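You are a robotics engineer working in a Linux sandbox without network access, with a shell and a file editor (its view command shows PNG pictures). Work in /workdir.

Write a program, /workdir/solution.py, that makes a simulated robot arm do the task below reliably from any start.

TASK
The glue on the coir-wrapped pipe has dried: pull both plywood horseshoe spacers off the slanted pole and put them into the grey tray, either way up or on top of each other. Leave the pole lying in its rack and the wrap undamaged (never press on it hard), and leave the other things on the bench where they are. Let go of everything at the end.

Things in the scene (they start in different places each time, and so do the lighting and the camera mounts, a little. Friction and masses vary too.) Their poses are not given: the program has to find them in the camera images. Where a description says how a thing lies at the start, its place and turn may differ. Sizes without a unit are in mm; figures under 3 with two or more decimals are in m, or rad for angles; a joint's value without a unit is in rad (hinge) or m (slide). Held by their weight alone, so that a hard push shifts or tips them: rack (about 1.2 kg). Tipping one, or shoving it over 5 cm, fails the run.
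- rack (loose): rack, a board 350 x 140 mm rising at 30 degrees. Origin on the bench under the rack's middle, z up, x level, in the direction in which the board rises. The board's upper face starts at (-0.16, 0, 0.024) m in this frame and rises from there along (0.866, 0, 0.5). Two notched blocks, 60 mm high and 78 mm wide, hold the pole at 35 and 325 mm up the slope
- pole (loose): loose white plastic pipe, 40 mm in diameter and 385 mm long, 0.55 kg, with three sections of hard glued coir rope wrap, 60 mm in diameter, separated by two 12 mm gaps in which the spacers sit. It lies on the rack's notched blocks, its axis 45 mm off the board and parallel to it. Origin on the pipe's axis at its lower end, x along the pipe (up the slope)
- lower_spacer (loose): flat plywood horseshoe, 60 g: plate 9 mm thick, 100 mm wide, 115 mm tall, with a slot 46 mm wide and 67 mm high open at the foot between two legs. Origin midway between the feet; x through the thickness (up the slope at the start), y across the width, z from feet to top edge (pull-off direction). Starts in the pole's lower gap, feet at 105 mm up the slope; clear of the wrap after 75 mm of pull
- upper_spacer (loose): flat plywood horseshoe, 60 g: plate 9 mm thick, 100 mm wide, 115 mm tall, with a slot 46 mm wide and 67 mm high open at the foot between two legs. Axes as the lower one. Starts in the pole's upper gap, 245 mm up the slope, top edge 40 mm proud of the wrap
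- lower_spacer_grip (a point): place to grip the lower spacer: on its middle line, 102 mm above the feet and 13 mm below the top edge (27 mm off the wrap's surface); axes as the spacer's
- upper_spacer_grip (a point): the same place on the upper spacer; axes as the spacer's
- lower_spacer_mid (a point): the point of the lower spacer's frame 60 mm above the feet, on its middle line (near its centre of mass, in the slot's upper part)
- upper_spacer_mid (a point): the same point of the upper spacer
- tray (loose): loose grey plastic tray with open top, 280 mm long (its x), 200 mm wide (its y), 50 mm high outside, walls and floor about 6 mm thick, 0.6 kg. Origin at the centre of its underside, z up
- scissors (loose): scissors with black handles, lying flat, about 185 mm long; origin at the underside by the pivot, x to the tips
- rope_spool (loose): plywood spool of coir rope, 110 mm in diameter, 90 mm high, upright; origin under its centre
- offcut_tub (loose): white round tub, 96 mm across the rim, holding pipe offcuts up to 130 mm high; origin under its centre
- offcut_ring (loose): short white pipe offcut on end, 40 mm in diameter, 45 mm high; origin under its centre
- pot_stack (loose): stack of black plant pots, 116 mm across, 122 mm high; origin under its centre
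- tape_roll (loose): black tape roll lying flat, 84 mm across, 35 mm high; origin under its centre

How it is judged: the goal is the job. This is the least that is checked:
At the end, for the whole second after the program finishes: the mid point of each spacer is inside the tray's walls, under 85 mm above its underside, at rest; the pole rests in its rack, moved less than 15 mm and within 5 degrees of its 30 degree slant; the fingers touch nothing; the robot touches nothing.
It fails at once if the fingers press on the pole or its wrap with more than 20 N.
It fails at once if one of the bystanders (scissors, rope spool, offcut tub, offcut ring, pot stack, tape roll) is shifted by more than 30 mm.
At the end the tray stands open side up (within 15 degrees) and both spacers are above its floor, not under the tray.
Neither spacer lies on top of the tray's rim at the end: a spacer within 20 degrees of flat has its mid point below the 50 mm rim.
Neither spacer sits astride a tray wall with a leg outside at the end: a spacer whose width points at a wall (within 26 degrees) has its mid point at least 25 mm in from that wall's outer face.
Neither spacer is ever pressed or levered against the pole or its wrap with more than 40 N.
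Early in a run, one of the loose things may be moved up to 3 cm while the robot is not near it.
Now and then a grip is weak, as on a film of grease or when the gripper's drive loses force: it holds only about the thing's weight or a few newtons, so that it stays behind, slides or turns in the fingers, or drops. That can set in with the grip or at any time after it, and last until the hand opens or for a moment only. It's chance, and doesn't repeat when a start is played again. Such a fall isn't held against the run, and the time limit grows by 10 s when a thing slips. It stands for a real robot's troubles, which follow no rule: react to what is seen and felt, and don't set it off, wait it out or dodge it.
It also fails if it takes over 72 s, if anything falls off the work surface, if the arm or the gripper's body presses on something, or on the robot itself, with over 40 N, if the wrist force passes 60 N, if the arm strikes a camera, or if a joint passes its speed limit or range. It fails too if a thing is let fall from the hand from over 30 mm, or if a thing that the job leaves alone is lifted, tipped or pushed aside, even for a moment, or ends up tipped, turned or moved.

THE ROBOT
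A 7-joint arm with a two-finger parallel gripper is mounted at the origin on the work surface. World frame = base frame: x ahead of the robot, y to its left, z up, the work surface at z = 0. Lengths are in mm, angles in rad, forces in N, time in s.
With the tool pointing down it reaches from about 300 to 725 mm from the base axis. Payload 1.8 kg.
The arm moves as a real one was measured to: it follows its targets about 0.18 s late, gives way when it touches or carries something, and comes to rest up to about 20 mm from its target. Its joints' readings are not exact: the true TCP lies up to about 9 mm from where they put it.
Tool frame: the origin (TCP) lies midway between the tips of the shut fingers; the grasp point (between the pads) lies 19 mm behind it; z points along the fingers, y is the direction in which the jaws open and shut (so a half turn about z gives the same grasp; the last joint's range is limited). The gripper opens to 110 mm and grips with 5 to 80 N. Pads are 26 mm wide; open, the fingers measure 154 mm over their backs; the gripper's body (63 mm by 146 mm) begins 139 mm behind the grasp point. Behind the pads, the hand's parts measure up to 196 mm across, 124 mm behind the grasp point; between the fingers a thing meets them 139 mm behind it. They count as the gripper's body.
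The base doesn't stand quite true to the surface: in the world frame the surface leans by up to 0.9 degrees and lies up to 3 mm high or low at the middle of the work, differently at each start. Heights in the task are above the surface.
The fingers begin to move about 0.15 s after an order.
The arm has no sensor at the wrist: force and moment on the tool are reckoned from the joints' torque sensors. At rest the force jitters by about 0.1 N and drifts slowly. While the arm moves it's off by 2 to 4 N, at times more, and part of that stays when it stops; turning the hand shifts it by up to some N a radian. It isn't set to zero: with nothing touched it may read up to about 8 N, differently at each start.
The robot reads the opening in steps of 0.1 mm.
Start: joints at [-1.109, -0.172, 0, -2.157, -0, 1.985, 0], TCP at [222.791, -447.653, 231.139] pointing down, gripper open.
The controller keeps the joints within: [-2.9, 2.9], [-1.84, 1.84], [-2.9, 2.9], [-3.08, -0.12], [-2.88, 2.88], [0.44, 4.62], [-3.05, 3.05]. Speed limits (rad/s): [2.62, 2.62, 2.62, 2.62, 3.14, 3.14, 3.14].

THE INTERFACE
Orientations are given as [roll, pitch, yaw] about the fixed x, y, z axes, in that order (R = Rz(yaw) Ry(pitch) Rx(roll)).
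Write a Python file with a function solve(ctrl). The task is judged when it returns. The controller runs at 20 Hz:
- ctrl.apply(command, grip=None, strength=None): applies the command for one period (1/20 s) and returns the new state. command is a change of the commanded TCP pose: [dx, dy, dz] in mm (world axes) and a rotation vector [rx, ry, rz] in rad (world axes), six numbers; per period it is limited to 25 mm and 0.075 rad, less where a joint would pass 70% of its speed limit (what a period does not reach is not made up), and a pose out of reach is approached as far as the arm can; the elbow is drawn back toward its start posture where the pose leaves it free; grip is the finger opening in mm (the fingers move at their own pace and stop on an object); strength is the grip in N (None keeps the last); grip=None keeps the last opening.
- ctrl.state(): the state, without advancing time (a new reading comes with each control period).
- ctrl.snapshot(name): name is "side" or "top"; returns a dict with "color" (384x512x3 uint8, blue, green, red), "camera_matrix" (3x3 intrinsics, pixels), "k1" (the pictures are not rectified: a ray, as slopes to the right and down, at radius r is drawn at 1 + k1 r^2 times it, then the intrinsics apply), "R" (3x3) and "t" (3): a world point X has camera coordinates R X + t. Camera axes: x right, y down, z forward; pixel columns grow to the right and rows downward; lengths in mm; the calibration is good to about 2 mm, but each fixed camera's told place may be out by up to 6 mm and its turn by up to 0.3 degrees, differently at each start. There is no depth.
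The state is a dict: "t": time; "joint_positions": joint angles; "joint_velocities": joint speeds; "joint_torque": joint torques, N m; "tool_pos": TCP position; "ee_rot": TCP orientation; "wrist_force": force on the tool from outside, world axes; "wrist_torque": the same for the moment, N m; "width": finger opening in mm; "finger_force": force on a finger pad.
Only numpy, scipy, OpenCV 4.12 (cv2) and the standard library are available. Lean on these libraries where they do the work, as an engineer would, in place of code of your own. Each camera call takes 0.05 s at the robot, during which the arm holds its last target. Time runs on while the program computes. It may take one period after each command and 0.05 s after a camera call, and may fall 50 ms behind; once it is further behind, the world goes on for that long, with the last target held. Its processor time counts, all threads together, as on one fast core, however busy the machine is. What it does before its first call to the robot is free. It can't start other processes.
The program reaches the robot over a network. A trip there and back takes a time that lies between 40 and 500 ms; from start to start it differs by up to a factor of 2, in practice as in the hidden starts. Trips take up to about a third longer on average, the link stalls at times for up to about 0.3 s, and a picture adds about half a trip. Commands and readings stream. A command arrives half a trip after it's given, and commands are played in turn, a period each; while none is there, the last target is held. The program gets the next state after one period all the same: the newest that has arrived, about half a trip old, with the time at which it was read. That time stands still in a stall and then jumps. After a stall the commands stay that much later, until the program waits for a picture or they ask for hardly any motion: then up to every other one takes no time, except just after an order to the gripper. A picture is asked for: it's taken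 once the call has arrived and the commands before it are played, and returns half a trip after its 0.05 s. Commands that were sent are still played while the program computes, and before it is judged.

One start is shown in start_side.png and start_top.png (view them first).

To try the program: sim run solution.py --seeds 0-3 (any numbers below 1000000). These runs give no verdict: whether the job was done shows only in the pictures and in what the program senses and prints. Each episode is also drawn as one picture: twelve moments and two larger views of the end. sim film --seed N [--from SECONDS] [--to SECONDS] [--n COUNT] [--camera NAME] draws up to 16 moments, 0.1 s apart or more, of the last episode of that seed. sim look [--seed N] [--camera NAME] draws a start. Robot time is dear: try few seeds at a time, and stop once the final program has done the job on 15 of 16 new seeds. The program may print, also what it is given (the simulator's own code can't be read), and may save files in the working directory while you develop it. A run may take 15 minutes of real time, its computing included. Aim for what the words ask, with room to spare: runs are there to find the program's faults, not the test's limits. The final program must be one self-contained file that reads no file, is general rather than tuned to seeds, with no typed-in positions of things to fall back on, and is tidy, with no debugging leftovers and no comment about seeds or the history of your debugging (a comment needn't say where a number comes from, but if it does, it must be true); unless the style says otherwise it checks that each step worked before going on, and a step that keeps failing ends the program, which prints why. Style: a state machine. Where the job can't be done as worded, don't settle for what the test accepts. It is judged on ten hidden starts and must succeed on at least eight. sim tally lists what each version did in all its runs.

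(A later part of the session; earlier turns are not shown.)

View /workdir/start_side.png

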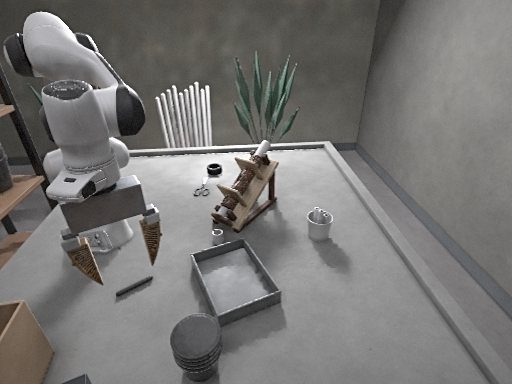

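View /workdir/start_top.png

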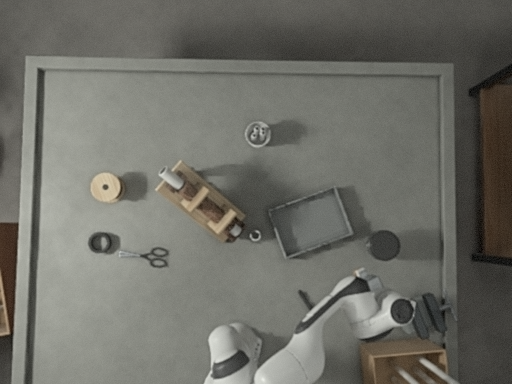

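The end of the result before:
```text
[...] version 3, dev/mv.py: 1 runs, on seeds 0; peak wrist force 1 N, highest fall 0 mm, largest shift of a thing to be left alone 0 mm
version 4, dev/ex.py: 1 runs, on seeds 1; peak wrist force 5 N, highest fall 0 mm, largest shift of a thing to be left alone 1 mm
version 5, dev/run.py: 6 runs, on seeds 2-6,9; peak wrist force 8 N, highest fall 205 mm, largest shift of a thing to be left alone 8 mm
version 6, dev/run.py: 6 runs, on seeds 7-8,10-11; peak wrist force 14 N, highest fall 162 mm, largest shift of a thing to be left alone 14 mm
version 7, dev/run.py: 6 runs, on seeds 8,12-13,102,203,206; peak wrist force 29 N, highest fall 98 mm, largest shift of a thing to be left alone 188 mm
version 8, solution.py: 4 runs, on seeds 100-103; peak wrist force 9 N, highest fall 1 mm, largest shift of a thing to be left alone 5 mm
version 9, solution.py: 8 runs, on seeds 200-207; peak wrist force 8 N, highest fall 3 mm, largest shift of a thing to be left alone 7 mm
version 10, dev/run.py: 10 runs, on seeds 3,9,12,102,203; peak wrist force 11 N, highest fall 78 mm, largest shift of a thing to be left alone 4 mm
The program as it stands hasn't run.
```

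```bash
cd /workdir && sim tally --help 2>&1 | head -20; sim run solution.py --seeds 3 2>&1 | tail -8; sim tally | tail -3
```

```bash
cd /workdir && sed -n 1,420p solution.py
```

```bash
cd /workdir && sed -n 420,800p solution.py
```

```bash
cd /workdir && sed -n 800,1164p solution.py
```

```text
usage: sim tally [-h] [program]

positional arguments:
  program

options:
  -h, --help  show this help message and exit
seed 3: ran (54.12 s, 1.75 s of it while the program computed)
  peaks (forces smoothed over 0.04 s; joint_speed as a share of its limit): {'wrist_N': 5.46, 'joint_speed': 0.35}
  printed:
    10.8 s: the grip is weak
    13.8 s: the grip is weak
    both spacers are in the tray
seed 3 drawn, picture: /workdir/pics/film_55_3.png
1 run
version 9, solution.py: 8 runs, on seeds 200-207; peak wrist force 8 N, highest fall 3 mm, largest shift of a thing to be left alone 7 mm
version 10, dev/run.py: 10 runs, on seeds 3,9,12,102,203; peak wrist force 11 N, highest fall 78 mm, largest shift of a thing to be left alone 4 mm
version 11, solution.py as it stands: 1 runs, on seeds 3; peak wrist force 6 N, highest fall 8 mm, largest shift of a thing to be left alone 0 mm
```

```text
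"""Pull both horseshoe spacers off the slanted pole and lay them in the tray.

The rack, the tray and the robot's own hand are located by drawing simple models of them
over the two camera pictures. Seeing the hand ties both cameras to the arm's readings.
Contacts are made slowly and are felt. Lengths are in mm, angles in rad, forces in N.
"""
import itertools
from collections import Counter, deque
from functools import cached_property, partial

import cv2
import numpy as np
from scipy.ndimage import uniform_filter1d
from scipy.optimize import approx_fprime, least_squares
from scipy.spatial.distance import cdist
from scipy.spatial.transform import Rotation

DT = 0.05
UP = np.array([0.0, 0.0, 1.0])

SLANT = np.radians(30)
GAPS = (105, 245)           # places of the spacers up the slope
GRIP_HEIGHT = 91            # this and the next two: the fingertips' height off the rack's board
HOVER_HEIGHT = 170
PULLED_HEIGHT = 203
TRAY_FLOOR = 6
TRAY_RIM = 50
TRAVEL_Z = 285              # a held spacer clears the things on the bench
LAY_TILTS = np.radians((30, 22, 15))    # of the hand while it lays a spacer down, best first

SPACER_AREA = 100 * 115 - 46 * 67
SPACER_MID = (0, 0, 60)

OPENING = 64
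LAY_OPENING = 80
PICK_ROOM = 28              # how much wider than a fallen spacer's leg or bridge the fingers open
LIGHT_GRIP = 5
FIRM_GRIP = 40
EMPTY_WIDTH = 3.5
TOUCH_FORCE = 3

WEAK_GRIP = "the grip is weak"
MAX_TRIES = 4
EARLY = 15                  # s; until then the tray is looked at once more before each grip


class Failure(Exception):
    """The job cannot go on."""


# ---------------------------------------------------------------- geometry

def frame(rotation, position):
    T = np.eye(4)
    T[:3, :3], T[:3, 3] = rotation.as_matrix(), position
    return T


def on_bench(x, y, yaw):
    return frame(Rotation.from_euler("z", yaw), (x, y, 0))


def yaw_of(T):
    return np.arctan2(T[1, 0], T[0, 0])


def placed(T, points):
    return np.asarray(points, float) @ T[:3, :3].T + T[:3, 3]


def corners_of(parts, T):
    return placed(T, np.vstack([points for _, points in parts]))


def local(T, points):
    return (np.asarray(points, float) - T[:3, 3]) @ T[:3, :3]


def box(x, y, z):
    return np.array(list(itertools.product(x, y, z)), float)


def cylinder(x, radius, z=0):
    angle = np.linspace(0, 2 * np.pi, 16, endpoint=False)
    return np.array([(end, radius * np.cos(a), z + radius * np.sin(a)) for end in x for a in angle])


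def faces(name, eye, *spans):
    """The faces of a box that look towards the eye, each named after its axis."""
    return [(f"{name}{axis}", box(*spans[:axis], [np.clip(eye[axis], *span)], *spans[axis + 1:]))
            for axis, span in enumerate(spans) if not span[0] <= eye[axis] <= span[1]]


# A shape maps the eye's place in its own frame to convex parts, listed from far to near.
# Parts of the same name have the same colour.

SLOPE = frame(Rotation.from_euler("y", -SLANT), (-160, 0, 24))


def rack_shape(eye, seated=(0, 1)):
    stand = [("stand", box(x, y, z)) for y in ((-65, -45), (45, 65))
             for x, z in (((-157, 146), (0, 12)), ((104, 124), (0, 165)))]
    eye = local(SLOPE, eye)
    slices = {
        5: [("block", box((0, 10), (-40, 40), (0, 58)))],
        35: [("block", box((28, 42), (-39, 39), (0, 60))), ("pipe", cylinder((10, 47), 20, 45))],
        75: [("wrap", cylinder((47, 100.5), 29, 45))],
        175: [("wrap", cylinder((109.5, 240.5), 29, 45))],
        280: [("wrap", cylinder((249.5, 311), 29, 45))],
        325: [("block", box((318, 332), (-39, 39), (0, 60))), ("pipe", cylinder((311, 395), 20, 45))],
    }
    for k, gap in enumerate(GAPS):
        span = (gap - 4.5, gap + 4.5)
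        slices[gap] = (faces("spacer", eye, span, (-50, 50), (0, 115)) if k in seated
                       else [("wrap", cylinder(span, 20, 45))])
    parts = faces("board", eye, (0, 350), (-70, 70), (-14, 0))
    for place in sorted(slices, key=lambda s: -abs(s - eye[0])):
        parts += slices[place]
    return stand + [(name, placed(SLOPE, points)) for name, points in parts]


def tray_shape(eye):
    inner, outer = ((-134, 134), (-94, 94)), ((-140, 140), (-100, 100))
    walls, rims = [], []
    for axis, end in itertools.product((0, 1), (0, 1)):
        wall, rim = list(inner), list(outer)
        wall[axis], rim[axis] = [inner[axis][end]], (inner[axis][end], outer[axis][end])
        if (eye[axis] - inner[axis][end]) * inner[axis][end] < 0:
            walls.append((f"inside{axis}{end}", box(*wall, (TRAY_FLOOR, TRAY_RIM))))
        rims.append(("rim", box(*rim, [TRAY_RIM])))
    outside = faces("outside", (eye[0], eye[1], 0), *outer, (0, TRAY_RIM))
    return [("floor", box(*inner, [TRAY_FLOOR]))] + walls + outside + rims


def spacer_shape():
    spans = (((-50, -23), (0, 67)), ((23, 50), (0, 67)), ((-50, 50), (67, 115)))
    return [("spacer", box((-4.5, 4.5), y, z)) for y, z in spans]


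def hand_shape(eye, width):
    parts = []
    for side in sorted((-1, 1), key=lambda s: s * eye[1]):
        tip, root, mount, slide = np.sort(side * (width / 2 + np.array([(0, 6), (2, 44), (13, 42), (11, 30)])))
        parts.append(("finger", np.vstack([box((-13, 13), tip, [0]), box((-13, 13), root, [-117])])))
        parts += faces("mount", eye, (-14, 14), mount, (-140, -117))
        parts.append(("slide", box((-14, 14), slide, (-158, -140))))
    return parts + faces("body", eye, (-25, 25), (-70, 70), (-226, -158)) + [
        ("flange", cylinder((-226, -248), 31)[:, ::-1]),
        ("handle", placed(on_bench(0, 0, np.pi / 4), box((30, 90), (-25, 25), (-275, -250)))),
        ("wrist", cylinder((-248, -290), 44)[:, ::-1])]


# ---------------------------------------------------------------- the arm

# Modified Denavit-Hartenberg parameters (a, d, alpha) of the links.
LINKS = [(0, 333, 0), (0, 0, -np.pi / 2), (0, 316, np.pi / 2), (82.5, 0, np.pi / 2),
         (-82.5, 384, -np.pi / 2), (0, 0, np.pi / 2), (88, 0, np.pi / 2)]
TOOL_LENGTH = 348.3
ELBOW_SWING = 2     # index of the joint that the controller draws back to zero
JOINT_RANGE = np.array([(-2.9, 2.9), (-1.84, 1.84), (-2.9, 2.9), (-3.08, -0.12),
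                        (-2.88, 2.88), (0.44, 4.62), (-3.05, 3.05)])
JOINT_SPEED = np.array([2.62] * 4 + [3.14] * 3)
JOINT_FRICTION = np.array([3, 7, 4, 4, 11, 20, 21]) * 1e-3     # how far a moving joint trails its target
JOINT_SAG = np.array([0, -8, 0, 2, 0, -8, 0]) * 1e-3
TOOL_DOWN = Rotation.from_euler("YZ", (np.pi, -np.pi / 2))


def link_frames(joints):
    """The frames of the seven joints and of the tool."""
    frames = [np.eye(4)]
    for (a, d, alpha), q in zip(LINKS, joints):
        c, s, ca, sa = np.cos(q), np.sin(q), np.cos(alpha), np.sin(alpha)
        frames.append(frames[-1] @ [[c, -s, 0, a], [s * ca, c * ca, -sa, -sa * d],
                                    [s * sa, c * sa, ca, ca * d], [0, 0, 0, 1]])
    frames.append(frames[-1].copy())
    frames[-1][:3, 3] += TOOL_LENGTH * frames[-1][:3, 2]
    return np.array(frames[1:])


def jacobian(frames):
    axes, origins = frames[:7, :3, 2], frames[:7, :3, 3]
    return np.vstack([np.cross(axes, frames[7, :3, 3] - origins).T, axes.T])


def upright_jacobian(frames):
    """The Jacobian of the arm while its elbow does not swing."""
    return jacobian(frames) * (np.arange(7) != ELBOW_SWING)


def joint_step(J, twist):
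    """The smallest change of the joints that moves the tool by a twist (damped least squares)."""
    return J.T @ np.linalg.solve(J @ J.T + np.diag([100] * 3 + [1e-3] * 3), twist)


def tool_pose(position, heading, tilt=0.0, roll=0.0):
    """A pose: the jaws open along the heading, and the tilt swings the fingertips towards it."""
    return np.array([*position, heading, tilt, roll], float)


def attitude(pose):
    return Rotation.from_euler("ZYX", (pose[3], -pose[4], pose[5])) * TOOL_DOWN


def pose_of(position, rotation):
    heading, pitch, roll = (rotation * TOOL_DOWN.inv()).as_euler("ZYX")
    return tool_pose(position, heading, -pitch, roll)


def twist_between(start, end):
    return np.append((end - start)[:3], (attitude(end) * attitude(start).inv()).as_rotvec())


def shifted(pose, offset):
    return pose + np.append(offset, (0, 0, 0))


class Arm:
    """Steers along a reference pose, leading it by the joints' friction and by a learnt bias."""

    LAG = 8     # periods from a command to the reading of its effect

    def __init__(self, ctrl):
        self.ctrl = ctrl
        self.state = ctrl.state()
        self.ref = pose_of(self.position, self.rotation)
        self.past = deque([self.ref] * (self.LAG + 4), self.LAG + 4)
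        self.bias = np.zeros(6)
        self.joint_directions = np.zeros(7)
        self.sent = self.position, self.rotation

    @property
    def position(self):
        return np.array(self.state["tool_pos"])

    @property
    def rotation(self):
        return Rotation.from_euler("xyz", self.state["ee_rot"])

    @property
    def force(self):
        return np.array(self.state["wrist_force"])

    @property
    def empty(self):
        return self.state["width"] < EMPTY_WIDTH

    def step(self, gain=0.0, grip=None, strength=None):
        """One period. While the reference moves, only errors across its path are learnt."""
        self.past.append(self.ref)
        due = self.past[-self.LAG]
        error, travel = due[:3] - self.position, (self.ref - self.past[0])[:3]
        if np.linalg.norm(travel) > 0.5:
            error -= travel * (error @ travel) / (travel @ travel)
        turn = (attitude(due) * self.rotation.inv()).as_rotvec()
        self.bias += gain * DT * np.append(error, turn / 2)
        limit = np.array([25, 25, 25, 0.05, 0.05, 0.05])
        self.bias = np.clip(self.bias, -limit, limit)
        lead = self.bias + self.friction_lead()
        position = self.ref[:3] + lead[:3]
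        rotation = Rotation.from_rotvec(lead[3:]) * attitude(self.ref)
        command = np.append(position - self.sent[0], (rotation * self.sent[1].inv()).as_rotvec())
        self.sent = position, rotation
        self.state = self.ctrl.apply(command, grip, strength)

    def friction_lead(self):
        J = jacobian(link_frames(self.state["joint_positions"]))
        change = np.clip(joint_step(J, twist_between(self.past[-2], self.ref)) / 0.002, -0.5, 0.5)
        self.joint_directions = np.clip(self.joint_directions + change, -1, 1)
        return J @ (JOINT_SAG + JOINT_FRICTION * self.joint_directions)

    def wait(self, seconds, **orders):
        for _ in range(round(seconds / DT)):
            self.step(**orders)

    def path(self, waypoints, speed, blend):
        """Reference poses, one a period, through the waypoints with rounded corners."""
        poses = np.vstack([self.ref, *waypoints])
        legs = np.diff(poses, axis=0)
        seconds = np.maximum(np.linalg.norm(legs[:, :3], axis=1) / speed, np.linalg.norm(legs[:, 3:], axis=1) / 0.9)
        knots = np.append(0, np.cumsum(seconds + 1e-6))
        half = round(blend / DT / 2)
        times = np.arange(-half, knots[-1] / DT + half + 1) * DT
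        line = np.column_stack([np.interp(times, knots, column) for column in poses.T])
        return uniform_filter1d(line, 2 * half + 1, axis=0, mode="nearest")

    def travel(self, *waypoints, speed=300, stop=lambda: False, **orders):
        """A quick move in free space, slowed where a joint would run fast. False if it was cut short."""
        poses, progress = self.path(waypoints, speed, 0.5), 0.0
        while progress < len(poses) - 1:
            J, k = upright_jacobian(link_frames(self.state["joint_positions"])), int(progress)
            share = np.max(np.abs(joint_step(J, twist_between(poses[k], poses[k + 1]))) / DT / JOINT_SPEED)
            progress += 0.42 / max(share, 0.42)
            self.ref = np.array([np.interp(progress, range(len(poses)), column) for column in poses.T])
            self.bias *= 0.95
            self.step(**orders)
            if stop():
                return False
        return True

    def glide(self, *waypoints, speed, stop=lambda: False, gain=0.8, **orders):
        """A slow, corrected move. False if it was cut short."""
        for pose in self.path(waypoints, speed, 0.2):
            self.ref = pose
            self.step(gain, **orders)
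            if stop():
                return False
        return True

    def rest(self):
        """Wait until the readings show the arm standing still."""
        trail = deque(maxlen=4)
        for k in range(30):
            self.step()
            if not trail or self.state["t"] > trail[-1][0]:
                trail.append((self.state["t"], self.position))
            if k >= 6 and len(trail) == 4 and np.linalg.norm(trail[-1][1] - trail[0][1]) < 2:
                break

    def arrive(self):
        """Come to rest at the reference, making up any motion that the controller has left out."""
        for _ in range(MAX_TRIES):
            self.rest()
            for _ in range(20):
                goal, actual = self.ref, pose_of(self.position, self.rotation)
                error = twist_between(actual, goal)
                if np.linalg.norm(error[:3]) < 22 and np.linalg.norm(error[3:]) < 0.07:
                    return
                self.step()
            if np.linalg.norm(self.force) > 20:
                raise Failure("the arm is held up by something")
            actual[3] += 2 * np.pi * round((goal[3] - actual[3]) / (2 * np.pi))
            self.sent = self.sent[0] - error[:3], Rotation.from_rotvec(-error[3:]) * self.sent[1]
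            self.ref = actual
            self.travel(goal, speed=100)
        raise Failure("the arm does not reach its goal")

    def settle(self, tolerance, stop=lambda: False):
        """Correct until the error along each tool axis is within the tolerance. False if cut short."""
        for _ in range(36):
            arrived = np.array_equal(self.past[-self.LAG], self.ref)
            self.step(1.0 if arrived else 0.0)
            error = attitude(self.ref).inv().apply(self.ref[:3] - self.position)
            if stop():
                return False
            if arrived and np.all(np.abs(error) < tolerance):
                break
        return True

    def feel_down(self, target, direction, slow_zone):
        """Move towards a pose, slowly at the last, until something lastingly pushes back. True if it does."""
        pushes = deque([-self.force @ direction] * 24, 24)

        def stop():
            pushes.append(-self.force @ direction)
            return self.empty or pushes[-1] - np.median(pushes) > TOUCH_FORCE

        slow = shifted(target, -slow_zone * direction)
        while not self.empty:
            far = (slow - self.ref)[:3] @ direction > 1
            if (not far or self.glide(slow, speed=60, stop=stop)) and self.glide(target, speed=22, stop=stop):
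                break
            self.wait(0.25)
            if -self.force @ direction - np.median(pushes) > 0.7 * TOUCH_FORCE:
                return True
        return False

    def adopt_position(self):
        """Make the place where the arm is the reference, without moving it."""
        offset = self.position - self.ref[:3]
        self.ref = shifted(self.ref, offset)
        self.bias[:3] -= offset
        self.past.extend([self.ref] * self.past.maxlen)

    def room_along(self, waypoints):
        """The least distances to a joint limit and to a singularity that are expected along a path."""
        q, margins, mobilities = np.array(self.state["joint_positions"]), [], []
        q[0], q[ELBOW_SWING] = q[0] + q[ELBOW_SWING], 0
        for start, end in zip([self.ref, *waypoints], waypoints):
            for pose in np.linspace(start, end, 6)[1:]:
                for _ in range(3):
                    frames = link_frames(q)
                    turn = Rotation.from_matrix(attitude(pose).as_matrix() @ frames[7, :3, :3].T).as_rotvec()
                    J, error = upright_jacobian(frames), np.append(pose[:3] - frames[7, :3, 3], turn)
                    q = q + joint_step(J, error)
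                inside = np.minimum(q - JOINT_RANGE[:, 0], JOINT_RANGE[:, 1] - q).min()
                margins.append(inside - np.linalg.norm(error[:3]) / 50)
                mobilities.append(np.linalg.svd(J / np.c_[[400, 400, 400, 1, 1, 1]], compute_uv=False)[-1])
        return min(margins), min(mobilities)


# ---------------------------------------------------------------- vision

class View:
    """One picture in Lab colours, with its camera and the pixels that the robot leaves free."""

    FINE = 3    # sub-pixels per pixel when drawing

    def __init__(self, shot, state, shift):
        self.K, self.k1 = np.array(shot["camera_matrix"], float), shot["k1"]
        self.K[:2, 2] += shift
        self.R, self.t = np.array(shot["R"]), np.array(shot["t"])
        self.eye = -self.R.T @ self.t
        lab = cv2.cvtColor(np.float32(shot["color"]) / 255, cv2.COLOR_BGR2Lab)
        self.image = cv2.GaussianBlur(lab, (0, 0), 0.6) * np.float32([1, 2, 2])
        links = link_frames(state["joint_positions"])
        self.tool, self.width = links[7], state["width"]
        self.free = self.outside_robot(links)

    @cached_property
    def from_bench(self):
        """Each pixel's colour less the bench's."""
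        _, colours, free = self.plan(0, cell=20.0)
        return self.image - np.median(colours[free], axis=0)

    @cached_property
    def wood(self):
        """From 0 for the grey bench to 1 for plywood, which glare makes lighter and less yellow."""
        yellow = self.from_bench @ np.float32([0, 0.3, 0.95])
        glare = np.clip(self.from_bench[..., 0] - 10, 0, 20) / 20
        return np.clip((yellow * (1 + 1.5 * glare) - 6) / 16, 0, 1)
```

```text
        return np.clip((yellow * (1 + 1.5 * glare) - 6) / 16, 0, 1)

    def pixel_area(self, point):
        return (np.linalg.norm(point - self.eye) / self.K[0, 0]) ** 2

    def project(self, points):
        camera = np.asarray(points) @ self.R.T + self.t
        slope = camera[..., :2] / camera[..., 2:]
        slope = slope * (1 + self.k1 * (slope ** 2).sum(-1, keepdims=True))
        return slope * np.diag(self.K)[:2] + self.K[:2, 2]

    def on_level(self, pixel, z):
        slope = cv2.undistortPoints(np.reshape(pixel, (1, 1, 2)).astype(float), self.K, np.array([self.k1, 0, 0, 0]))
        ray = self.R.T @ np.append(slope, 1)
        return self.eye + ray * (z - self.eye[2]) / ray[2]

    def outline(self, solids, margin=0):
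        """The mask of the pixels covered by convex solids."""
        mask = np.zeros(self.image.shape[:2], np.uint8)
        for points in solids:
            cv2.fillConvexPoly(mask, cv2.convexHull(np.int32(self.project(points).round())), 1)
        return cv2.dilate(mask, np.ones((2 * margin + 1,) * 2, np.uint8)) > 0

    def outside_robot(self, links):
        ball = np.vstack([np.roll(cylinder([0], 1), k, axis=1) for k in range(3)])
        chain = [np.zeros(3), *links[:7, :3, 3], placed(self.tool, (0, 0, -270))]
        radii = (110, 100, 100, 100, 100, 100, 70, 50)
        solids = [np.vstack([a + r * ball, b + r * ball]) for a, b, r in zip(chain, chain[1:], radii)]
        solids += [placed(self.tool, p) for _, p in hand_shape(local(self.tool, self.eye), self.width)]
        return ~self.outline(solids, 3)

    def window(self, points, margin):
        pixels = self.project(points)
        low = np.maximum(pixels.min(0) - margin, 0).astype(int)
        high = np.minimum(pixels.max(0) + margin, self.image.shape[1::-1]).astype(int)
        return np.s_[low[1]:high[1], low[0]:high[0]]

    def draw(self, parts, T, window, shift=(0, 0)):
        """For each sub-pixel, the number of the part name seen there; 0 is the background."""
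        rows, cols = window
        labels = np.zeros(((rows.stop - rows.start) * self.FINE, (cols.stop - cols.start) * self.FINE), np.uint8)
        pixels = self.project(corners_of(parts, T)) + shift - (cols.start, rows.start)
        pixels = np.int32(np.round(((pixels + 0.5) * self.FINE - 0.5) * 16))
        names = part_names(parts)
        for (name, _), corners in zip(parts, np.split(pixels, np.cumsum([len(p) for _, p in parts]))):
            cv2.fillConvexPoly(labels, cv2.convexHull(corners), names.index(name) + 1, shift=4)
        return labels

    def soften(self, fine):
        small = cv2.resize(fine, None, fx=1 / self.FINE, fy=1 / self.FINE, interpolation=cv2.INTER_AREA)
        return cv2.GaussianBlur(small, (0, 0), 0.9)

    def cover(self, parts, T, window, shift=(0, 0)):
        """For each pixel, the shares of the background and of each part name."""
        labels = self.draw(parts, T, window, shift)
        return np.dstack([self.soften(np.float32(labels == k)) for k in range(len(part_names(parts)) + 1)])

    def plan(self, z, cell=4.0):
        """The reachable bench seen from straight above at a height: places, colours, visibility."""
        x, y = np.meshgrid(np.arange(100, 950, cell), np.arange(-750, 750, cell))
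        places = np.dstack([x, y, np.full(x.shape, z)])
        pixels = np.float32(self.project(places))
        colours, free = (cv2.remap(np.float32(a), pixels, None, cv2.INTER_LINEAR) for a in (self.image, self.free))
        return places, colours, free > 0.99


def part_names(parts):
    return sorted({name for name, _ in parts})


def colour_fit(cover, colours):
    """The colour of each part that best explains the pixels."""
    mean = cover.T @ colours / (cover.sum(0)[:, None] + 1e-6)
    return np.linalg.solve(cover.T @ cover + 0.5 * np.eye(len(mean)), cover.T @ colours + 0.5 * mean)


class Overlay:
    """A shape drawn over a view, in the colours that the view shows under its parts."""

    def __init__(self, view, shape, T, ignore=False):
        self.view, self.parts = view, shape(local(T, view.eye))
        self.window = view.window(corners_of(self.parts, T), 8)
        self.image, free = view.image[self.window], (view.free & np.logical_not(ignore))[self.window]
        cover = view.cover(self.parts, T, self.window)
        around = np.float32((cover[..., :1] > 0.99) & free[..., None])
        blur = partial(cv2.GaussianBlur, ksize=(0, 0), sigmaX=2.5)
        usual = np.median(self.image.reshape(-1, 3), axis=0)
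        self.ground = (blur(self.image * around) + 1e-3 * usual) / (blur(around)[..., None] + 1e-3)
        self.palette = np.zeros((256, 1, 4), np.float32)
        self.palette[0, 0, 3] = 1
        rest = self.image - cover[..., :1] * self.ground
        self.palette[1:cover.shape[2], 0, :3] = colour_fit(cover[free][:, 1:], rest[free])
        self.used = free & (cv2.dilate(np.uint8(cover[..., 0] < 0.5), np.ones((7, 7), np.uint8)) > 0)
        self.seen = free[cover[..., 0] < 0.5].mean()

    def error(self, T):
        labels = self.view.draw(self.parts, T, self.window)
        drawn = self.view.soften(cv2.LUT(cv2.merge([labels] * 4), self.palette))
        return (drawn[..., :3] + drawn[..., 3:] * self.ground - self.image)[self.used].ravel().astype(float)


def robust_fit(error, size, noise, steps=5):
    """Minimise an image error over parameters scaled so that 1 is about half a pixel."""
    return least_squares(error, np.zeros(size), lambda x: approx_fprime(x, error, 1.0),
                         loss="soft_l1", f_scale=noise, x_scale=4, xtol=1e-2, max_nfev=steps)


def align(view, shape, pose, noise, ignore):
    """Refine a thing's (x, y, yaw) in one view. Returns the misfit, the pose and the share in sight."""
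    scale = np.array([2, 2, 0.015])
    for _ in range(4):
        overlay = Overlay(view, shape, on_bench(*pose), ignore)
        if overlay.seen < 0.2:
            return np.inf, pose, 0.02
        fit = robust_fit(lambda x: overlay.error(on_bench(*pose + scale * x)), 3, noise)
        pose = pose + scale * fit.x
        if np.abs(fit.x).max() < 0.4:
            break
    return fit.cost / len(fit.fun), pose, overlay.seen


def locate(views, shape, guess, known, anchor, noise, ignore=(False, False)):
    """The frame of a thing on the bench: align it in each view, then triangulate its anchor point."""
    starts = [guess] if known is None else [guess, (*known[:2, 3], yaw_of(known))]
    top = min((align(views[0], shape, start, noise, ignore[0]) for start in starts), key=lambda fit: fit[0])
    _, poses, shares = zip(top, align(views[1], shape, top[1], noise, ignore[1]))
    points = [placed(on_bench(*pose), anchor) for pose in poses]

    def misfit(point):
        in_views = [(view.project(point) - view.project(seen)) * share / 0.5
                    for view, seen, share in zip(views, points, shares)]
        return np.append(in_views, (point[2] - anchor[2]) / 6)

    T = on_bench(0, 0, np.average([pose[2] for pose in poses], weights=(2 * shares[0], shares[1])))
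    T[:3, 3] = least_squares(misfit, points[0]).x - placed(T, anchor)
    return T


def likeness(views, references, solid):
    """The correlation of the fine detail around a solid between two pairs of views."""
    now, before = [], []
    for view, reference in zip(views, references):
        mask = view.outline([solid], 1) & view.free & reference.free
        for details, image in ((now, view.image), (before, reference.image)):
            details.extend((image - cv2.GaussianBlur(image, (0, 0), 3))[mask].ravel())
    return np.corrcoef(now, before)[0, 1]


def search_rack(view, known=None):
    """The rack's rough (x, y, yaw) and the quality of the match, from the top view."""
    if known is None:
        places, colours, free = view.plan(130)
        bench = np.median(colours[free], axis=0)
        warmth = np.clip((colours - bench)[..., 1:].sum(-1), 0, 25) * (free & (places[..., 0] > 200))
        centre = places.reshape(-1, 3)[cv2.GaussianBlur(np.float32(warmth), (0, 0), 15).argmax()]
        yaws = np.radians(np.arange(-180, 180, 10))
    else:
        centre, yaws = placed(known, (0, 0, 130)), yaw_of(known) + np.radians(np.arange(-15, 16, 5))
    tints = {"board": (8, 5, 35), "spacer": (12, 5, 35), "wrap": (-15, 18, 22),
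             "pipe": (25, 0, 0), "block": (-28, 10, 10), "stand": (-28, 10, 10)}
    inner, outer = (view.window(centre + box((-200, 200), (-200, 200), [0]), margin) for margin in (0, 20))
    image = np.float32(view.from_bench * view.free[..., None])[outer]
    matches = []
    for yaw in yaws:
        T = on_bench(*centre[:2], yaw)
        parts = rack_shape(local(T, view.eye))
        palette = np.float32([(0, 0, 0)] + [tints[name.rstrip("012")] for name in part_names(parts)])
        scores = cv2.matchTemplate(image, view.soften(palette[view.draw(parts, T, inner)]), cv2.TM_CCOEFF_NORMED)
        _, score, _, corner = cv2.minMaxLoc(scores)
        shift = np.add(corner, (outer[1].start - inner[1].start, outer[0].start - inner[0].start))
        matches.append((score, *view.on_level(view.project(centre) + shift, centre[2])[:2], yaw))
    score, *pose = max(matches)
    return pose, score


def search_tray(views, known=None):
    """The tray's rough (x, y, yaw) and the quality of the match, from the edges of its rim."""
    edges, half = 0, 45
    for view in views:
        places, colours, free = view.plan(TRAY_RIM)
        gx, gy = (cv2.Sobel(colours[..., 0], cv2.CV_32F, *order, scale=1 / 8) for order in ((1, 0), (0, 1)))
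        weight = cv2.erode(np.uint8(free), np.ones((3, 3))) / (gx ** 2 + gy ** 2 + 1.5 ** 2)
        doubled_angle = np.dstack([gx ** 2 - gy ** 2, 2 * gx * gy]) * weight[..., None]
        edges = edges + cv2.GaussianBlur(np.float32(doubled_angle), (0, 0), 1.2)
    yaws = np.radians(np.arange(0, 180, 4))
    if known is not None:
        yaws = yaw_of(known) + np.radians(np.arange(-16, 17, 4))
        near = np.abs(places - known[:3, 3])[..., :2].max(-1) < 4 * half + 60
        edges, places = (a[np.ix_(near.any(1), near.any(0))] for a in (edges, places))
    matches = []
    for yaw in yaws:
        template = np.zeros((2 * half + 1, 2 * half + 1, 2), np.float32)
        corners = placed(on_bench(0, 0, yaw), [(-137, -97, 0), (137, -97, 0), (137, 97, 0), (-137, 97, 0)])
        for k in range(4):
            cells = np.int32(np.round(np.linspace(corners[k], corners[(k + 1) % 4], 40) / 4 + half))
            template[cells[:, 1], cells[:, 0]] = (-1) ** (k + 1) * np.array([np.cos(2 * yaw), np.sin(2 * yaw)]) / 160
        _, score, _, corner = cv2.minMaxLoc(cv2.matchTemplate(edges, template, cv2.TM_CCORR))
        matches.append((score, *places[corner[1] + half, corner[0] + half, :2], yaw))
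    score, *pose = max(matches)
    return pose, score


def search_spacer(views, unknown, suspect, bench_z):
    """The frame of a loose spacer that covers suspect pixels of the top view, and the quality of the fit.

    Its outline is matched to the wood colour in both views, leaving out the unknown pixels."""
    parts, top = spacer_shape(), views[0]
    blob = cv2.GaussianBlur(np.float32(suspect), (0, 0), 8)
    centre = top.on_level(cv2.minMaxLoc(blob)[3], bench_z)
    inner, outer = (top.window(centre + box((-85, 85), (-85, 85), [0]), margin) for margin in (0, 18))
    evidence = np.float32((2 * top.wood - 1) * ~unknown[0] + 0.3 * suspect)[outer]

    def posed(mid, yaw, lean=(0, 0)):
        rotation = Rotation.from_rotvec((*lean, 0)) * Rotation.from_euler("yz", (-np.pi / 2, yaw))
        return frame(rotation, mid - rotation.apply(SPACER_MID))

    matches = []
    for yaw in np.radians(np.arange(0, 360, 8)):
        template = top.cover(parts, posed(centre, yaw), inner)[..., 1].copy()
        _, score, _, corner = cv2.minMaxLoc(cv2.matchTemplate(evidence, template - 0.1, cv2.TM_CCORR))
        matches.append((score, yaw, corner))
    _, yaw, corner = max(matches)
    pixel = top.project(centre) + corner + (outer[1].start - inner[1].start, outer[0].start - inner[0].start)
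    ray = [top.on_level(pixel, bench_z + z) for z in np.arange(5, 120, 10)]
    windows = [view.window(np.vstack([p + box(*[(-75, 75)] * 3) for p in (ray[0], ray[-1])]), 0) for view in views]

    def error(T):
        in_views = [(view.soften(np.float32(view.draw(parts, T, w))) - view.wood[w])[~hidden[w]]
                    for view, w, hidden in zip(views, windows, unknown)]
        below_bench = np.minimum(corners_of(parts, T)[:, 2] - bench_z + 3, 0)
        return np.concatenate([*in_views, below_bench])

    def fitted(mid, lean=None):
        def pose(x):
            return posed(mid + 2 * x[:3], yaw + 0.04 * x[3], (0, 0) if lean is None else lean + 0.06 * x[4:])
        fit = robust_fit(lambda x: error(pose(x)), 4 if lean is None else 6, 0.5, 10)
        return fit.cost, pose(fit.x)

    mid = min(ray, key=lambda point: (error(posed(point, yaw)) ** 2).sum())
    _, T = fitted(mid)
    if placed(T, SPACER_MID)[2] > bench_z + 18:
        axes = [np.array([np.cos(a), np.sin(a)]) for a in yaw + np.arange(4) * np.pi / 2]
        leans = [np.zeros(2)] + [tilt * axis for tilt in (0.4, 0.9) for axis in axes]
        _, T = min((fitted(mid, lean) for lean in leans), key=lambda fit: fit[0])
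    body = top.outline([placed(T, points) for _, points in parts])
    return T, (top.wood * ~unknown[0])[body].mean()


def hand_shift(view, backdrop):
    """How many pixels the hand is seen away from where the arm's readings put it."""
    parts = hand_shape(local(view.tool, view.eye), view.width)
    window = view.window(placed(view.tool, box((-40, 40), (-100, 100), (0, -250))), 8)
    image, ground = view.image[window], backdrop.image[window]

    def cost(shift):
        cover = view.cover(parts, view.tool, window, shift)
        under = cover[..., 0] < 0.98
        share, rest = cover[under][:, 1:], (image - cover[..., :1] * ground)[under]
        with_hand, without = rest - share @ colour_fit(share, rest), (image - ground)[under]
        return np.log1p((with_hand ** 2).sum(1) / 36).sum() - np.log1p((without ** 2).sum(1) / 36).sum()

    shift = np.zeros(2)
    for grid in (np.arange(-6, 7, 2), (-1, 0, 1), (-0.5, 0, 0.5), (-0.25, 0, 0.25)):
        shift = min((shift + step for step in itertools.product(grid, repeat=2)), key=cost)
    return shift


# ---------------------------------------------------------------- the job

class Job:
    """The state machine: each state is a method that returns the next state, or None when done."""

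    def __init__(self, ctrl):
        self.ctrl, self.arm = ctrl, Arm(ctrl)
        self.park = tool_pose((*0.75 * self.arm.ref[:2], 330), self.arm.ref[3])
        self.shifts = np.zeros((2, 2))      # of each camera's picture, found from the hand
        self.calibrated = False
        self.views = self.first_views = None
        self.seated_views = None            # views of the spacers in their gaps
        self.rack = self.tray = self.stray = None
        self.seated = [0, 1]                # the gaps that still hold a spacer
        self.delivered = 0                  # spacers that were felt or seen to land in the tray
        self.wood_seen = 0.0                # in the tray, when last looked at
        self.free_force = None              # the force reading before the fingers closed
        self.grip_pose = None
        self.flat_hold = None               # for a spacer held flat: its middle in the tool's frame
        self.target = None                  # the pose in which the held spacer meets the tray's floor
        self.blocked = []                   # places where the fingers or a spacer met an obstacle
        self.setbacks = Counter()

    def run(self):
        state = self.survey
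        while state:
            state = state()

    def setback(self, reason):
        self.setbacks[reason] += 1
        if self.setbacks[reason] >= MAX_TRIES:
            raise Failure(f"{reason}, {MAX_TRIES} times")
        print(f"{self.arm.state['t']:.1f} s: {reason}")

    # Perception.

    def look(self):
        shots = [self.ctrl.snapshot(name) for name in ("top", "side")]
        self.views = [View(shot, self.ctrl.state(), shift) for shot, shift in zip(shots, self.shifts)]

    def calibrate(self):
        for view, first, shift in zip(self.views, self.first_views, self.shifts):
            correction = hand_shift(view, first)
            for centre in (shift, view.K[:2, 2], first.K[:2, 2]):
                centre += correction
        self.calibrated = True

    def update_rack(self):
        guess, score = search_rack(self.views[0], self.rack)
        if score < (0.35 if self.rack is None else 0.2):
            return False
        shape = partial(rack_shape, seated=self.seated)
        before, self.rack = self.rack, locate(self.views, shape, guess, self.rack, placed(SLOPE, (175, 0, 60)), 5)
        if before is not None and np.linalg.norm((self.rack - before)[:2, 3]) > 10:
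            self.seated_views = None
        return True

    def update_tray(self):
        guess, score = search_tray(self.views, self.tray)
        if score < 0.6:
            return False
        wood = [cv2.dilate(view.wood, np.ones((5, 5))) > 0.5 for view in self.views]
        self.tray = locate(self.views, tray_shape, guess, self.tray, (0, 0, 35), 2, wood)
        return True

    def seen_in_gap(self, gap, least_likeness=0.62):
        if self.seated_views is None:
            return False
        upper_half = placed(self.slope, box((GAPS[gap] - 4.5, GAPS[gap] + 4.5), (-50, 50), (55, 115)))
        return likeness(self.views, self.seated_views, upper_half) > least_likeness

    def tray_opening(self, margin=0):
        return self.views[0].outline([placed(self.tray, box((-134, 134), (-94, 94), [TRAY_RIM]))], margin)

    def wood_in_tray(self):
        """The area of plywood seen in the tray, in spacers."""
        top = self.views[0]
        pixels = (top.wood > 0.3) & self.tray_opening() & top.free
        return pixels.sum() * top.pixel_area(self.tray[:3, 3]) / SPACER_AREA

    def find_stray(self):
        """The frame of a spacer that is neither on the pole nor in the tray, or None."""
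        unknown = []
        for view, first in zip(self.views, self.first_views):
            rack = [placed(self.rack, p) for _, p in rack_shape(local(self.rack, view.eye), self.seated)]
            wood_before = cv2.dilate(first.wood * first.free, np.ones((3, 3))) > 0.5
            unknown.append(~view.free | view.outline(rack, 1) | wood_before)
        top, side = self.views
        unknown[1] |= side.outline([corners_of(tray_shape(UP), self.tray)], 1) & (side.wood < 0.5)
        reach = top.outline([cylinder([0], 850)[:, ::-1]]) & self.first_views[0].free
        suspect = (top.wood > 0.5) & reach & ~unknown[0] & ~self.tray_opening(1)
        suspect = cv2.morphologyEx(np.uint8(suspect), cv2.MORPH_OPEN, np.ones((3, 3))) > 0
        for _ in range(3):
            if suspect.sum() * top.pixel_area(self.tray[:3, 3]) < 0.08 * SPACER_AREA:
                break
            T, quality = search_spacer(self.views, unknown, suspect, self.rack[2, 3])
            if quality > 0.5 and not self.lies_in_tray(T):
                return T
            suspect &= ~top.outline([corners_of(spacer_shape(), T)], 4)
        return None

    def lies_in_tray(self, spacer):
        """Whether a spacer rests on the tray's floor, flat or leaning, with no part down outside a wall."""
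        corners = local(self.tray, corners_of(spacer_shape(), spacer))
        low = np.vstack([corners[corners[:, 2] < TRAY_RIM - 12], local(self.tray, placed(spacer, SPACER_MID))])
        return corners[:, 2].min() < 25 and np.all(np.abs(low[:, :2]) < (140, 100))

    def missing(self):
        return len(self.seated) + self.delivered < 2

    def grip_is_weak(self):
        return self.arm.state["finger_force"] < 0.75 * FIRM_GRIP

    def worth_a_new_grip(self):
```

```text
    def worth_a_new_grip(self):
        return self.grip_is_weak() and self.setbacks[WEAK_GRIP] < MAX_TRIES - 1

    # Planning.

    @property
    def slope(self):
        return self.rack @ SLOPE

    def over_gap(self, height):
        return tool_pose(placed(self.slope, (GAPS[self.seated[0]], 0, height)), yaw_of(self.rack), SLANT)

    def fly_to(self, goal, **options):
        """Rise, cross above everything, and come down to the goal. False if cut short."""
        start, z = self.arm.ref, max(TRAVEL_Z, goal[2])
        if np.linalg.norm((goal - start)[:3]) < 80:
            return self.arm.travel(goal, **options)
        pole_end = placed(self.slope, (380, 0, 65))
        if np.linalg.norm(np.linspace(start[:2], goal[:2], 20) - pole_end[:2], axis=1).min() < 150:
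            z = max(z, pole_end[2] + 45)
        rise = shifted(start, UP * max(0, z - 60 - start[2]))
        above = shifted(goal, UP * (z - goal[2]))
        crossing = [shifted(p, UP * max(0, z - p[2])) for p in np.linspace(rise, above, 5)[[1, 4]]]
        return self.arm.travel(rise, *crossing, goal, **options)

    def rack_clearance(self, pose, width):
        """The least gap between the rack and the hand with its wrist, both taken as spheres."""
        along = np.arange(10, 400, 20)
        rack = np.vstack([placed(self.slope, box(along[:-2], (-60, -30, 0, 30, 60), [-5])),
                          placed(self.slope, box(along, (-25, 0, 25), [60])),
                          placed(self.rack, box(np.arange(-150, 150, 20), (-55, 55), [5]))])
        for gap in self.seated:
            rack = np.vstack([rack, placed(self.slope, box([GAPS[gap]], (-40, 0, 40), (75, 105)))])
        spheres = [(0, side * (width / 2 + 0.18 * z), -z, 10 + 0.12 * z) for side in (-1, 1) for z in range(5, 140, 20)]
        spheres += [(0, y, -190, 42) for y in (-45, 0, 45)] + [(0, 0, -z, 80) for z in (280, 340, 400)]
        spheres = np.array(spheres)
        centres = placed(frame(attitude(pose), pose[:3]), spheres[:, :3])
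        return (cdist(rack, centres) - spheres[:, 3]).min() - 10

    def choose(self, options, job):
        """The best of (pose, lowest pose, finger opening, extra cost), by turn, joint room and clearance."""
        ranked = []
        for index, (pose, lowest, width, cost) in enumerate(options):
            turn = np.linalg.norm((pose - self.arm.ref)[3:])
            clearance = self.rack_clearance(lowest, width)
            if turn > 3.5 or clearance < 0:
                continue
            margin, mobility = self.arm.room_along([shifted(pose, UP * (TRAVEL_Z - pose[2])), lowest])
            if margin > 0.08 and mobility > 0.09:
                cost += turn + 15 * max(0, 0.45 - margin) + 60 * max(0, 0.2 - mobility) + 0.2 * max(0, 40 - clearance)
                cost += 10 * sum(np.linalg.norm(pose[:3] - place) < 25 for place in self.blocked)
                ranked.append((cost, index))
        if not ranked:
            raise Failure(f"there is no safe way to {job}")
        return min(ranked)[1]

    def tray_headings(self):
        return yaw_of(self.tray) % np.pi + np.pi * np.arange(-2, 2)

    def plan_lay(self):
        """The pose that stands the spacer's feet on the tray's floor, leaning along the tray."""
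        options = []
        for heading, lean, tilt in itertools.product(self.tray_headings(), (-1, 1), LAY_TILTS):
            ahead = lean * np.array([np.cos(heading), np.sin(heading), 0])
            feet = placed(self.tray, (0, 0, TRAY_FLOOR)) + (62 if self.delivered else 85) * ahead
            pose = tool_pose(feet, heading, lean * tilt)
            pose = shifted(pose, -GRIP_HEIGHT * attitude(pose).apply(UP))
            lowest = tool_pose(feet - 100 * ahead + 30 * UP, heading, lean * tilt)
            options.append((pose, lowest, LAY_OPENING, 8 * (LAY_TILTS[0] - tilt)))
        return options[self.choose(options, "reach the tray")][0]

    def plan_flat(self):
        """The pose that sets a spacer, held flat, on the middle of the tray's floor."""
        options = []
        for heading in self.tray_headings():
            pose = tool_pose(placed(self.tray, (0, 0, TRAY_FLOOR)), heading)
            pose = shifted(pose, -attitude(pose).apply(self.flat_hold) * (1, 1, 0))
            options.append((pose, pose, OPENING, 0))
        return options[self.choose(options, "reach the tray")][0]

    def plan_pick(self):
        """A pose and an opening to take the stray spacer by a leg or by its bridge, one finger in the slot."""
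        T, top = self.stray, self.views[0]
        normal = T[:3, 0] * np.sign(T[2, 0])
        if normal[2] < np.cos(np.radians(50)):
            raise Failure("the fallen spacer stands too steeply to be picked up")
        light = top.from_bench[..., 0]
        clutter = (light > 7) | (light < -22) | (top.wood > 0.5)
        clutter |= top.outline([placed(self.tray, box((-140, 140), (-100, 100), (0, TRAY_RIM)))], 1)
        clutter &= ~top.outline([corners_of(spacer_shape(), T)], 2)
        options = []
        for point, jaws, size, cost in (((0, -36.5, 42), T[:3, 1], 27, 0), ((0, 36.5, 42), T[:3, 1], 27, 0),
                                        ((0, 0, 91), T[:3, 2], 48, 1.5)):
            width = size + PICK_ROOM
            for side in (-1, 1):
                rotation = Rotation.from_matrix(np.c_[np.cross(normal, side * jaws), side * jaws, -normal])
                pose = pose_of(placed(T, point) - 4.5 * normal, rotation)
                room = box((-22, 22), (-width / 2 - 40, width / 2 + 40), (0, -60))
                crowding = clutter[top.outline([placed(frame(rotation, pose[:3]), room)])].mean()
                options.append((pose, pose, width, cost + 60 * crowding))
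        pose, _, width, _ = options[self.choose(options, "pick up the fallen spacer")]
        return pose, width

    def way_out(self):
        """Offsets that lift the stray spacer, first drawing it out if it reaches under the rack."""
        corners = local(self.rack, corners_of(spacer_shape(), self.stray))
        if not np.any(np.all(np.abs(corners) < (190, 72, 25), axis=1)):
            return [40 * UP]
        mid = local(self.rack, placed(self.stray, SPACER_MID))
        away = self.rack[:3, :3] @ (mid[0] - np.clip(mid[0], -150, 150), mid[1], 0)
        away *= 25 / np.linalg.norm(away)
        return [8 * UP, 8 * UP + away, 40 * UP + away]

    # States: taking a spacer off the pole.

    def survey(self):
        self.look()
        self.first_views = self.views
        if self.update_rack() and self.update_tray():
            return self.hover
        self.setback("cannot find the rack and the tray")
        return self.survey

    def hover(self):
        """Go above the next spacer, and measure the rack from there unless it is seen unchanged."""
        self.fly_to(self.over_gap(HOVER_HEIGHT), grip=OPENING, strength=FIRM_GRIP)
        self.arm.arrive()
        self.look()
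        if not self.calibrated:
            self.calibrate()
        self.update_tray()
        if self.views[0].free[self.tray_opening()].mean() > 0.9:
            self.wood_seen = self.wood_in_tray()
            if self.delivered and self.wood_seen < 0.3:
                self.setback("the spacer is not seen in the tray")
                return self.inspect
        if not (self.seen_in_gap(self.seated[0], 0.85) or self.update_rack()):
            self.setback("cannot see the rack")
            return self.hover
        self.seated_views = self.seated_views or self.views
        self.arm.travel(self.over_gap(140), speed=100)
        return self.straddle

    def straddle(self):
        """Slide the open fingers down on both sides of the spacer, short of the wrap."""
        arm, normal, start_force = self.arm, self.slope[:3, 2], self.arm.force

        def touched():
            return arm.state["finger_force"] > 1 or (arm.force - start_force) @ normal > 6

        if not (arm.glide(self.over_gap(GRIP_HEIGHT), speed=35, stop=touched) and arm.settle((4, 2, 5), touched)):
            self.setback("the fingers met something beside the spacer")
            height = local(self.slope, arm.position)[2]
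            if height > 102:
                return self.recheck_gap
            arm.glide(self.over_gap(height + 6), speed=35)
            arm.rest()
        if arm.state["t"] < EARLY:
            self.look()
            self.update_tray()
        return self.pinch

    def pinch(self):
        """Close lightly, giving way along the pole so that the spacer is not levered; then grip."""
        arm, uphill = self.arm, self.slope[:3, 0]
        arm.wait(0.2, grip=30, strength=LIGHT_GRIP)
        self.free_force = arm.force
        for k in range(46):
            push = (arm.force - self.free_force) @ uphill
            arm.ref = shifted(arm.ref, uphill * 1.5 * DT * (push - np.clip(push, -1, 1)))
            arm.step(grip=max(0, 30 - 1.5 * k), strength=LIGHT_GRIP if k < 26 else FIRM_GRIP)
            if k >= 34 and not self.grip_is_weak():
                break
        if arm.empty or arm.state["width"] > 14:
            self.setback("the fingers did not close on the spacer")
            return self.recheck_gap
        if self.worth_a_new_grip():
            self.setback(WEAK_GRIP)
            arm.wait(0.5, grip=36)
            return self.pinch
        arm.adopt_position()
        self.grip_pose, self.flat_hold = arm.ref, None
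        return self.pull

    def pull(self):
        """Draw the spacer straight out of its gap."""
        arm, normal = self.arm, self.slope[:3, 2]

        def trouble():
            well_in_gap = (arm.ref - self.grip_pose)[:3] @ normal < 62
            if arm.empty:
                return "the spacer slipped from the fingers"
            if well_in_gap and np.linalg.norm(arm.force - self.free_force) > 12:
                return "the spacer jams"
            if well_in_gap and self.worth_a_new_grip():
                return WEAK_GRIP
            return None

        if arm.glide(shifted(self.grip_pose, (PULLED_HEIGHT - GRIP_HEIGHT) * normal), speed=50, stop=trouble):
            self.seated.pop(0)
            return self.carry
        self.setback(trouble())
        return self.recheck_gap if arm.empty else self.put_back

    def put_back(self):
        """Lower the spacer into its gap again and let go, ready for a new grip."""
        arm, normal = self.arm, self.slope[:3, 2]
        arm.glide(self.grip_pose, speed=45, stop=lambda: (arm.force - self.free_force) @ normal > 5)
        arm.rest()
        if arm.empty:
            return self.recheck_gap
        arm.wait(0.7, grip=36)
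        return self.straddle

    def recheck_gap(self):
        """Draw back and see whether the spacer is still in its gap."""
        arm = self.arm
        arm.travel(self.over_gap(PULLED_HEIGHT + 20), speed=130)
        arm.wait(0.2, grip=OPENING)
        arm.rest()
        self.look()
        self.update_rack()
        if self.seated_views is None:
            return self.hover
        if self.seen_in_gap(self.seated[0]):
            arm.travel(self.over_gap(140), speed=100)
            return self.straddle
        self.seated.pop(0)
        return self.inspect

    # States: putting a spacer into the tray.

    def carry(self):
        arm = self.arm
        self.target = self.plan_lay() if self.flat_hold is None else self.plan_flat()
        if self.fly_to(shifted(self.target, 80 * UP), speed=250, stop=lambda: arm.empty):
            arm.arrive()
            return self.touch_down
        self.setback("the spacer fell from the fingers")
        return self.inspect

    def touch_down(self):
        """Lower the spacer until it is felt to stand on the tray's floor."""
        arm = self.arm
        overreach = 35 if self.flat_hold is None else 20
        landed = arm.feel_down(shifted(self.target, -overreach * UP), -UP, overreach + 18)
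        if arm.empty:
            self.setback("the spacer fell from the fingers")
            return self.inspect
        if landed and arm.position[2] > self.target[2] + 33:
            self.setback("the spacer met something above the tray's floor")
            self.blocked.append(self.target[:3])
            arm.travel(shifted(arm.ref, 70 * UP))
            arm.rest()
            self.look()
            self.update_tray()
            return self.carry
        self.delivered += 1
        return self.lay_down if self.flat_hold is None else self.release

    def lay_down(self):
        """Open, and lower the spacer about its feet with its top edge on one finger, until it lies flat."""
        arm = self.arm
        tilt, axis = abs(arm.ref[4]), attitude(arm.ref).apply(UP)
        ahead = np.sign(arm.ref[4]) * np.array([np.cos(arm.ref[3]), np.sin(arm.ref[3]), 0])
        across = np.cos(tilt) * ahead + np.sin(tilt) * UP
        height = local(self.tray, arm.position)[2] - TRAY_FLOOR - 9 * (self.delivered - 1)
        length = np.clip(height / np.cos(tilt), 50, 105)
        feet = arm.position + length * axis
        for share in np.linspace(0, 1, 34):
            slant = np.interp(share, (0, 1), (np.pi / 2 - tilt, np.radians(19)))
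            top_edge = feet + 115 * (np.sin(slant) * UP - np.cos(slant) * ahead)
            overlap = np.interp(share, (0, 0.6), (115 - length, 26))
            width = np.interp(share, (0, 0.8), (10, LAY_OPENING))
            arm.ref = tool_pose(top_edge + overlap * axis + (width - 9) / 2 * across, *arm.ref[3:])
            arm.step(0.5, grip=width)
        arm.glide(shifted(arm.ref, -32 * ahead), speed=55)
        arm.rest()
        if arm.state["finger_force"] > 0.04:
            self.setback("the spacer still leans on a finger")
            arm.wait(0.8, grip=LAY_OPENING + 24)
        arm.travel(shifted(arm.ref, 45 * UP - 5 * ahead), speed=150)
        return self.hover if self.seated else self.inspect

    def release(self):
        """Let go of a spacer that was held flat."""
        arm = self.arm
        arm.glide(shifted(arm.ref, UP * (arm.position[2] + 1 - arm.ref[2])), speed=40)
        arm.wait(0.7, grip=arm.state["width"] + 20)
        arm.glide(shifted(arm.ref, 40 * UP), speed=80)
        return self.hover if self.seated else self.inspect

    # States: accounting for the spacers.

    def inspect(self):
        """Move out of the cameras' way and see where the spacers are."""
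        self.fly_to(self.park, speed=350)
        self.arm.arrive()
        self.look()
        self.update_tray()
        wood_before, self.wood_seen = self.wood_seen, self.wood_in_tray()
        if self.wood_seen < 0.3:
            self.delivered = 0
        self.stray = self.find_stray()
        if self.stray is not None:
            self.delivered = max(0, min(self.delivered, 1 - len(self.seated)))
            return self.pick_up
        if self.missing() and self.wood_seen > wood_before + 0.15:
            self.delivered += 1
        for gap in {0, 1} - set(self.seated):
            if self.missing() and self.seen_in_gap(gap):
                self.seated = sorted([gap, *self.seated])
        if self.seated:
            return self.hover
        if self.missing():
            self.setback("a spacer is nowhere to be seen")
            return self.inspect
        print("both spacers are in the tray")
        return None

    def pick_up(self):
        """Take a fallen spacer, feeling for what it lies on."""
        arm = self.arm
        try:
            pose, width = self.plan_pick()
        except Failure as reason:
            if not self.seated:
                raise
            self.setback(str(reason))
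            return self.hover
        down = attitude(pose).apply(UP)
        self.fly_to(shifted(pose, -70 * down), speed=350, grip=width, strength=LIGHT_GRIP)
        arm.arrive()
        arm.settle((6, 6, 15))
        touched = arm.feel_down(shifted(pose, 17 * down), down, 36)
        short = (pose[:3] - arm.position) @ down
        if touched:
            arm.glide(shifted(arm.ref, down * ((arm.position - arm.ref[:3]) @ down - 1)), speed=40)
        if short < 20 and self.close_on_stray(width):
            self.flat_hold = attitude(pose).inv().apply(placed(self.stray, SPACER_MID) - pose[:3])
            arm.glide(*[shifted(arm.ref, offset) for offset in self.way_out()], speed=80)
            return self.carry
        self.setback("the fallen spacer was not caught")
        self.blocked.append(pose[:3])
        arm.wait(0.6, grip=width)
        arm.glide(shifted(arm.ref, -50 * down), speed=80)
        return self.inspect

    def close_on_stray(self, width):
        """Close lightly, then firmly. True if the fingers hold a part of the expected size."""
        while True:
            self.arm.wait(0.6, grip=0, strength=LIGHT_GRIP)
            self.arm.wait(0.7, strength=FIRM_GRIP)
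            caught = abs(self.arm.state["width"] - (width - PICK_ROOM)) < 10
            if not (caught and self.worth_a_new_grip()):
                return caught
            self.setback(WEAK_GRIP)
            self.arm.wait(0.6, grip=width)


def solve(ctrl):
    try:
        Job(ctrl).run()
    except Failure as reason:
        print(f"stopped: {reason}")
```

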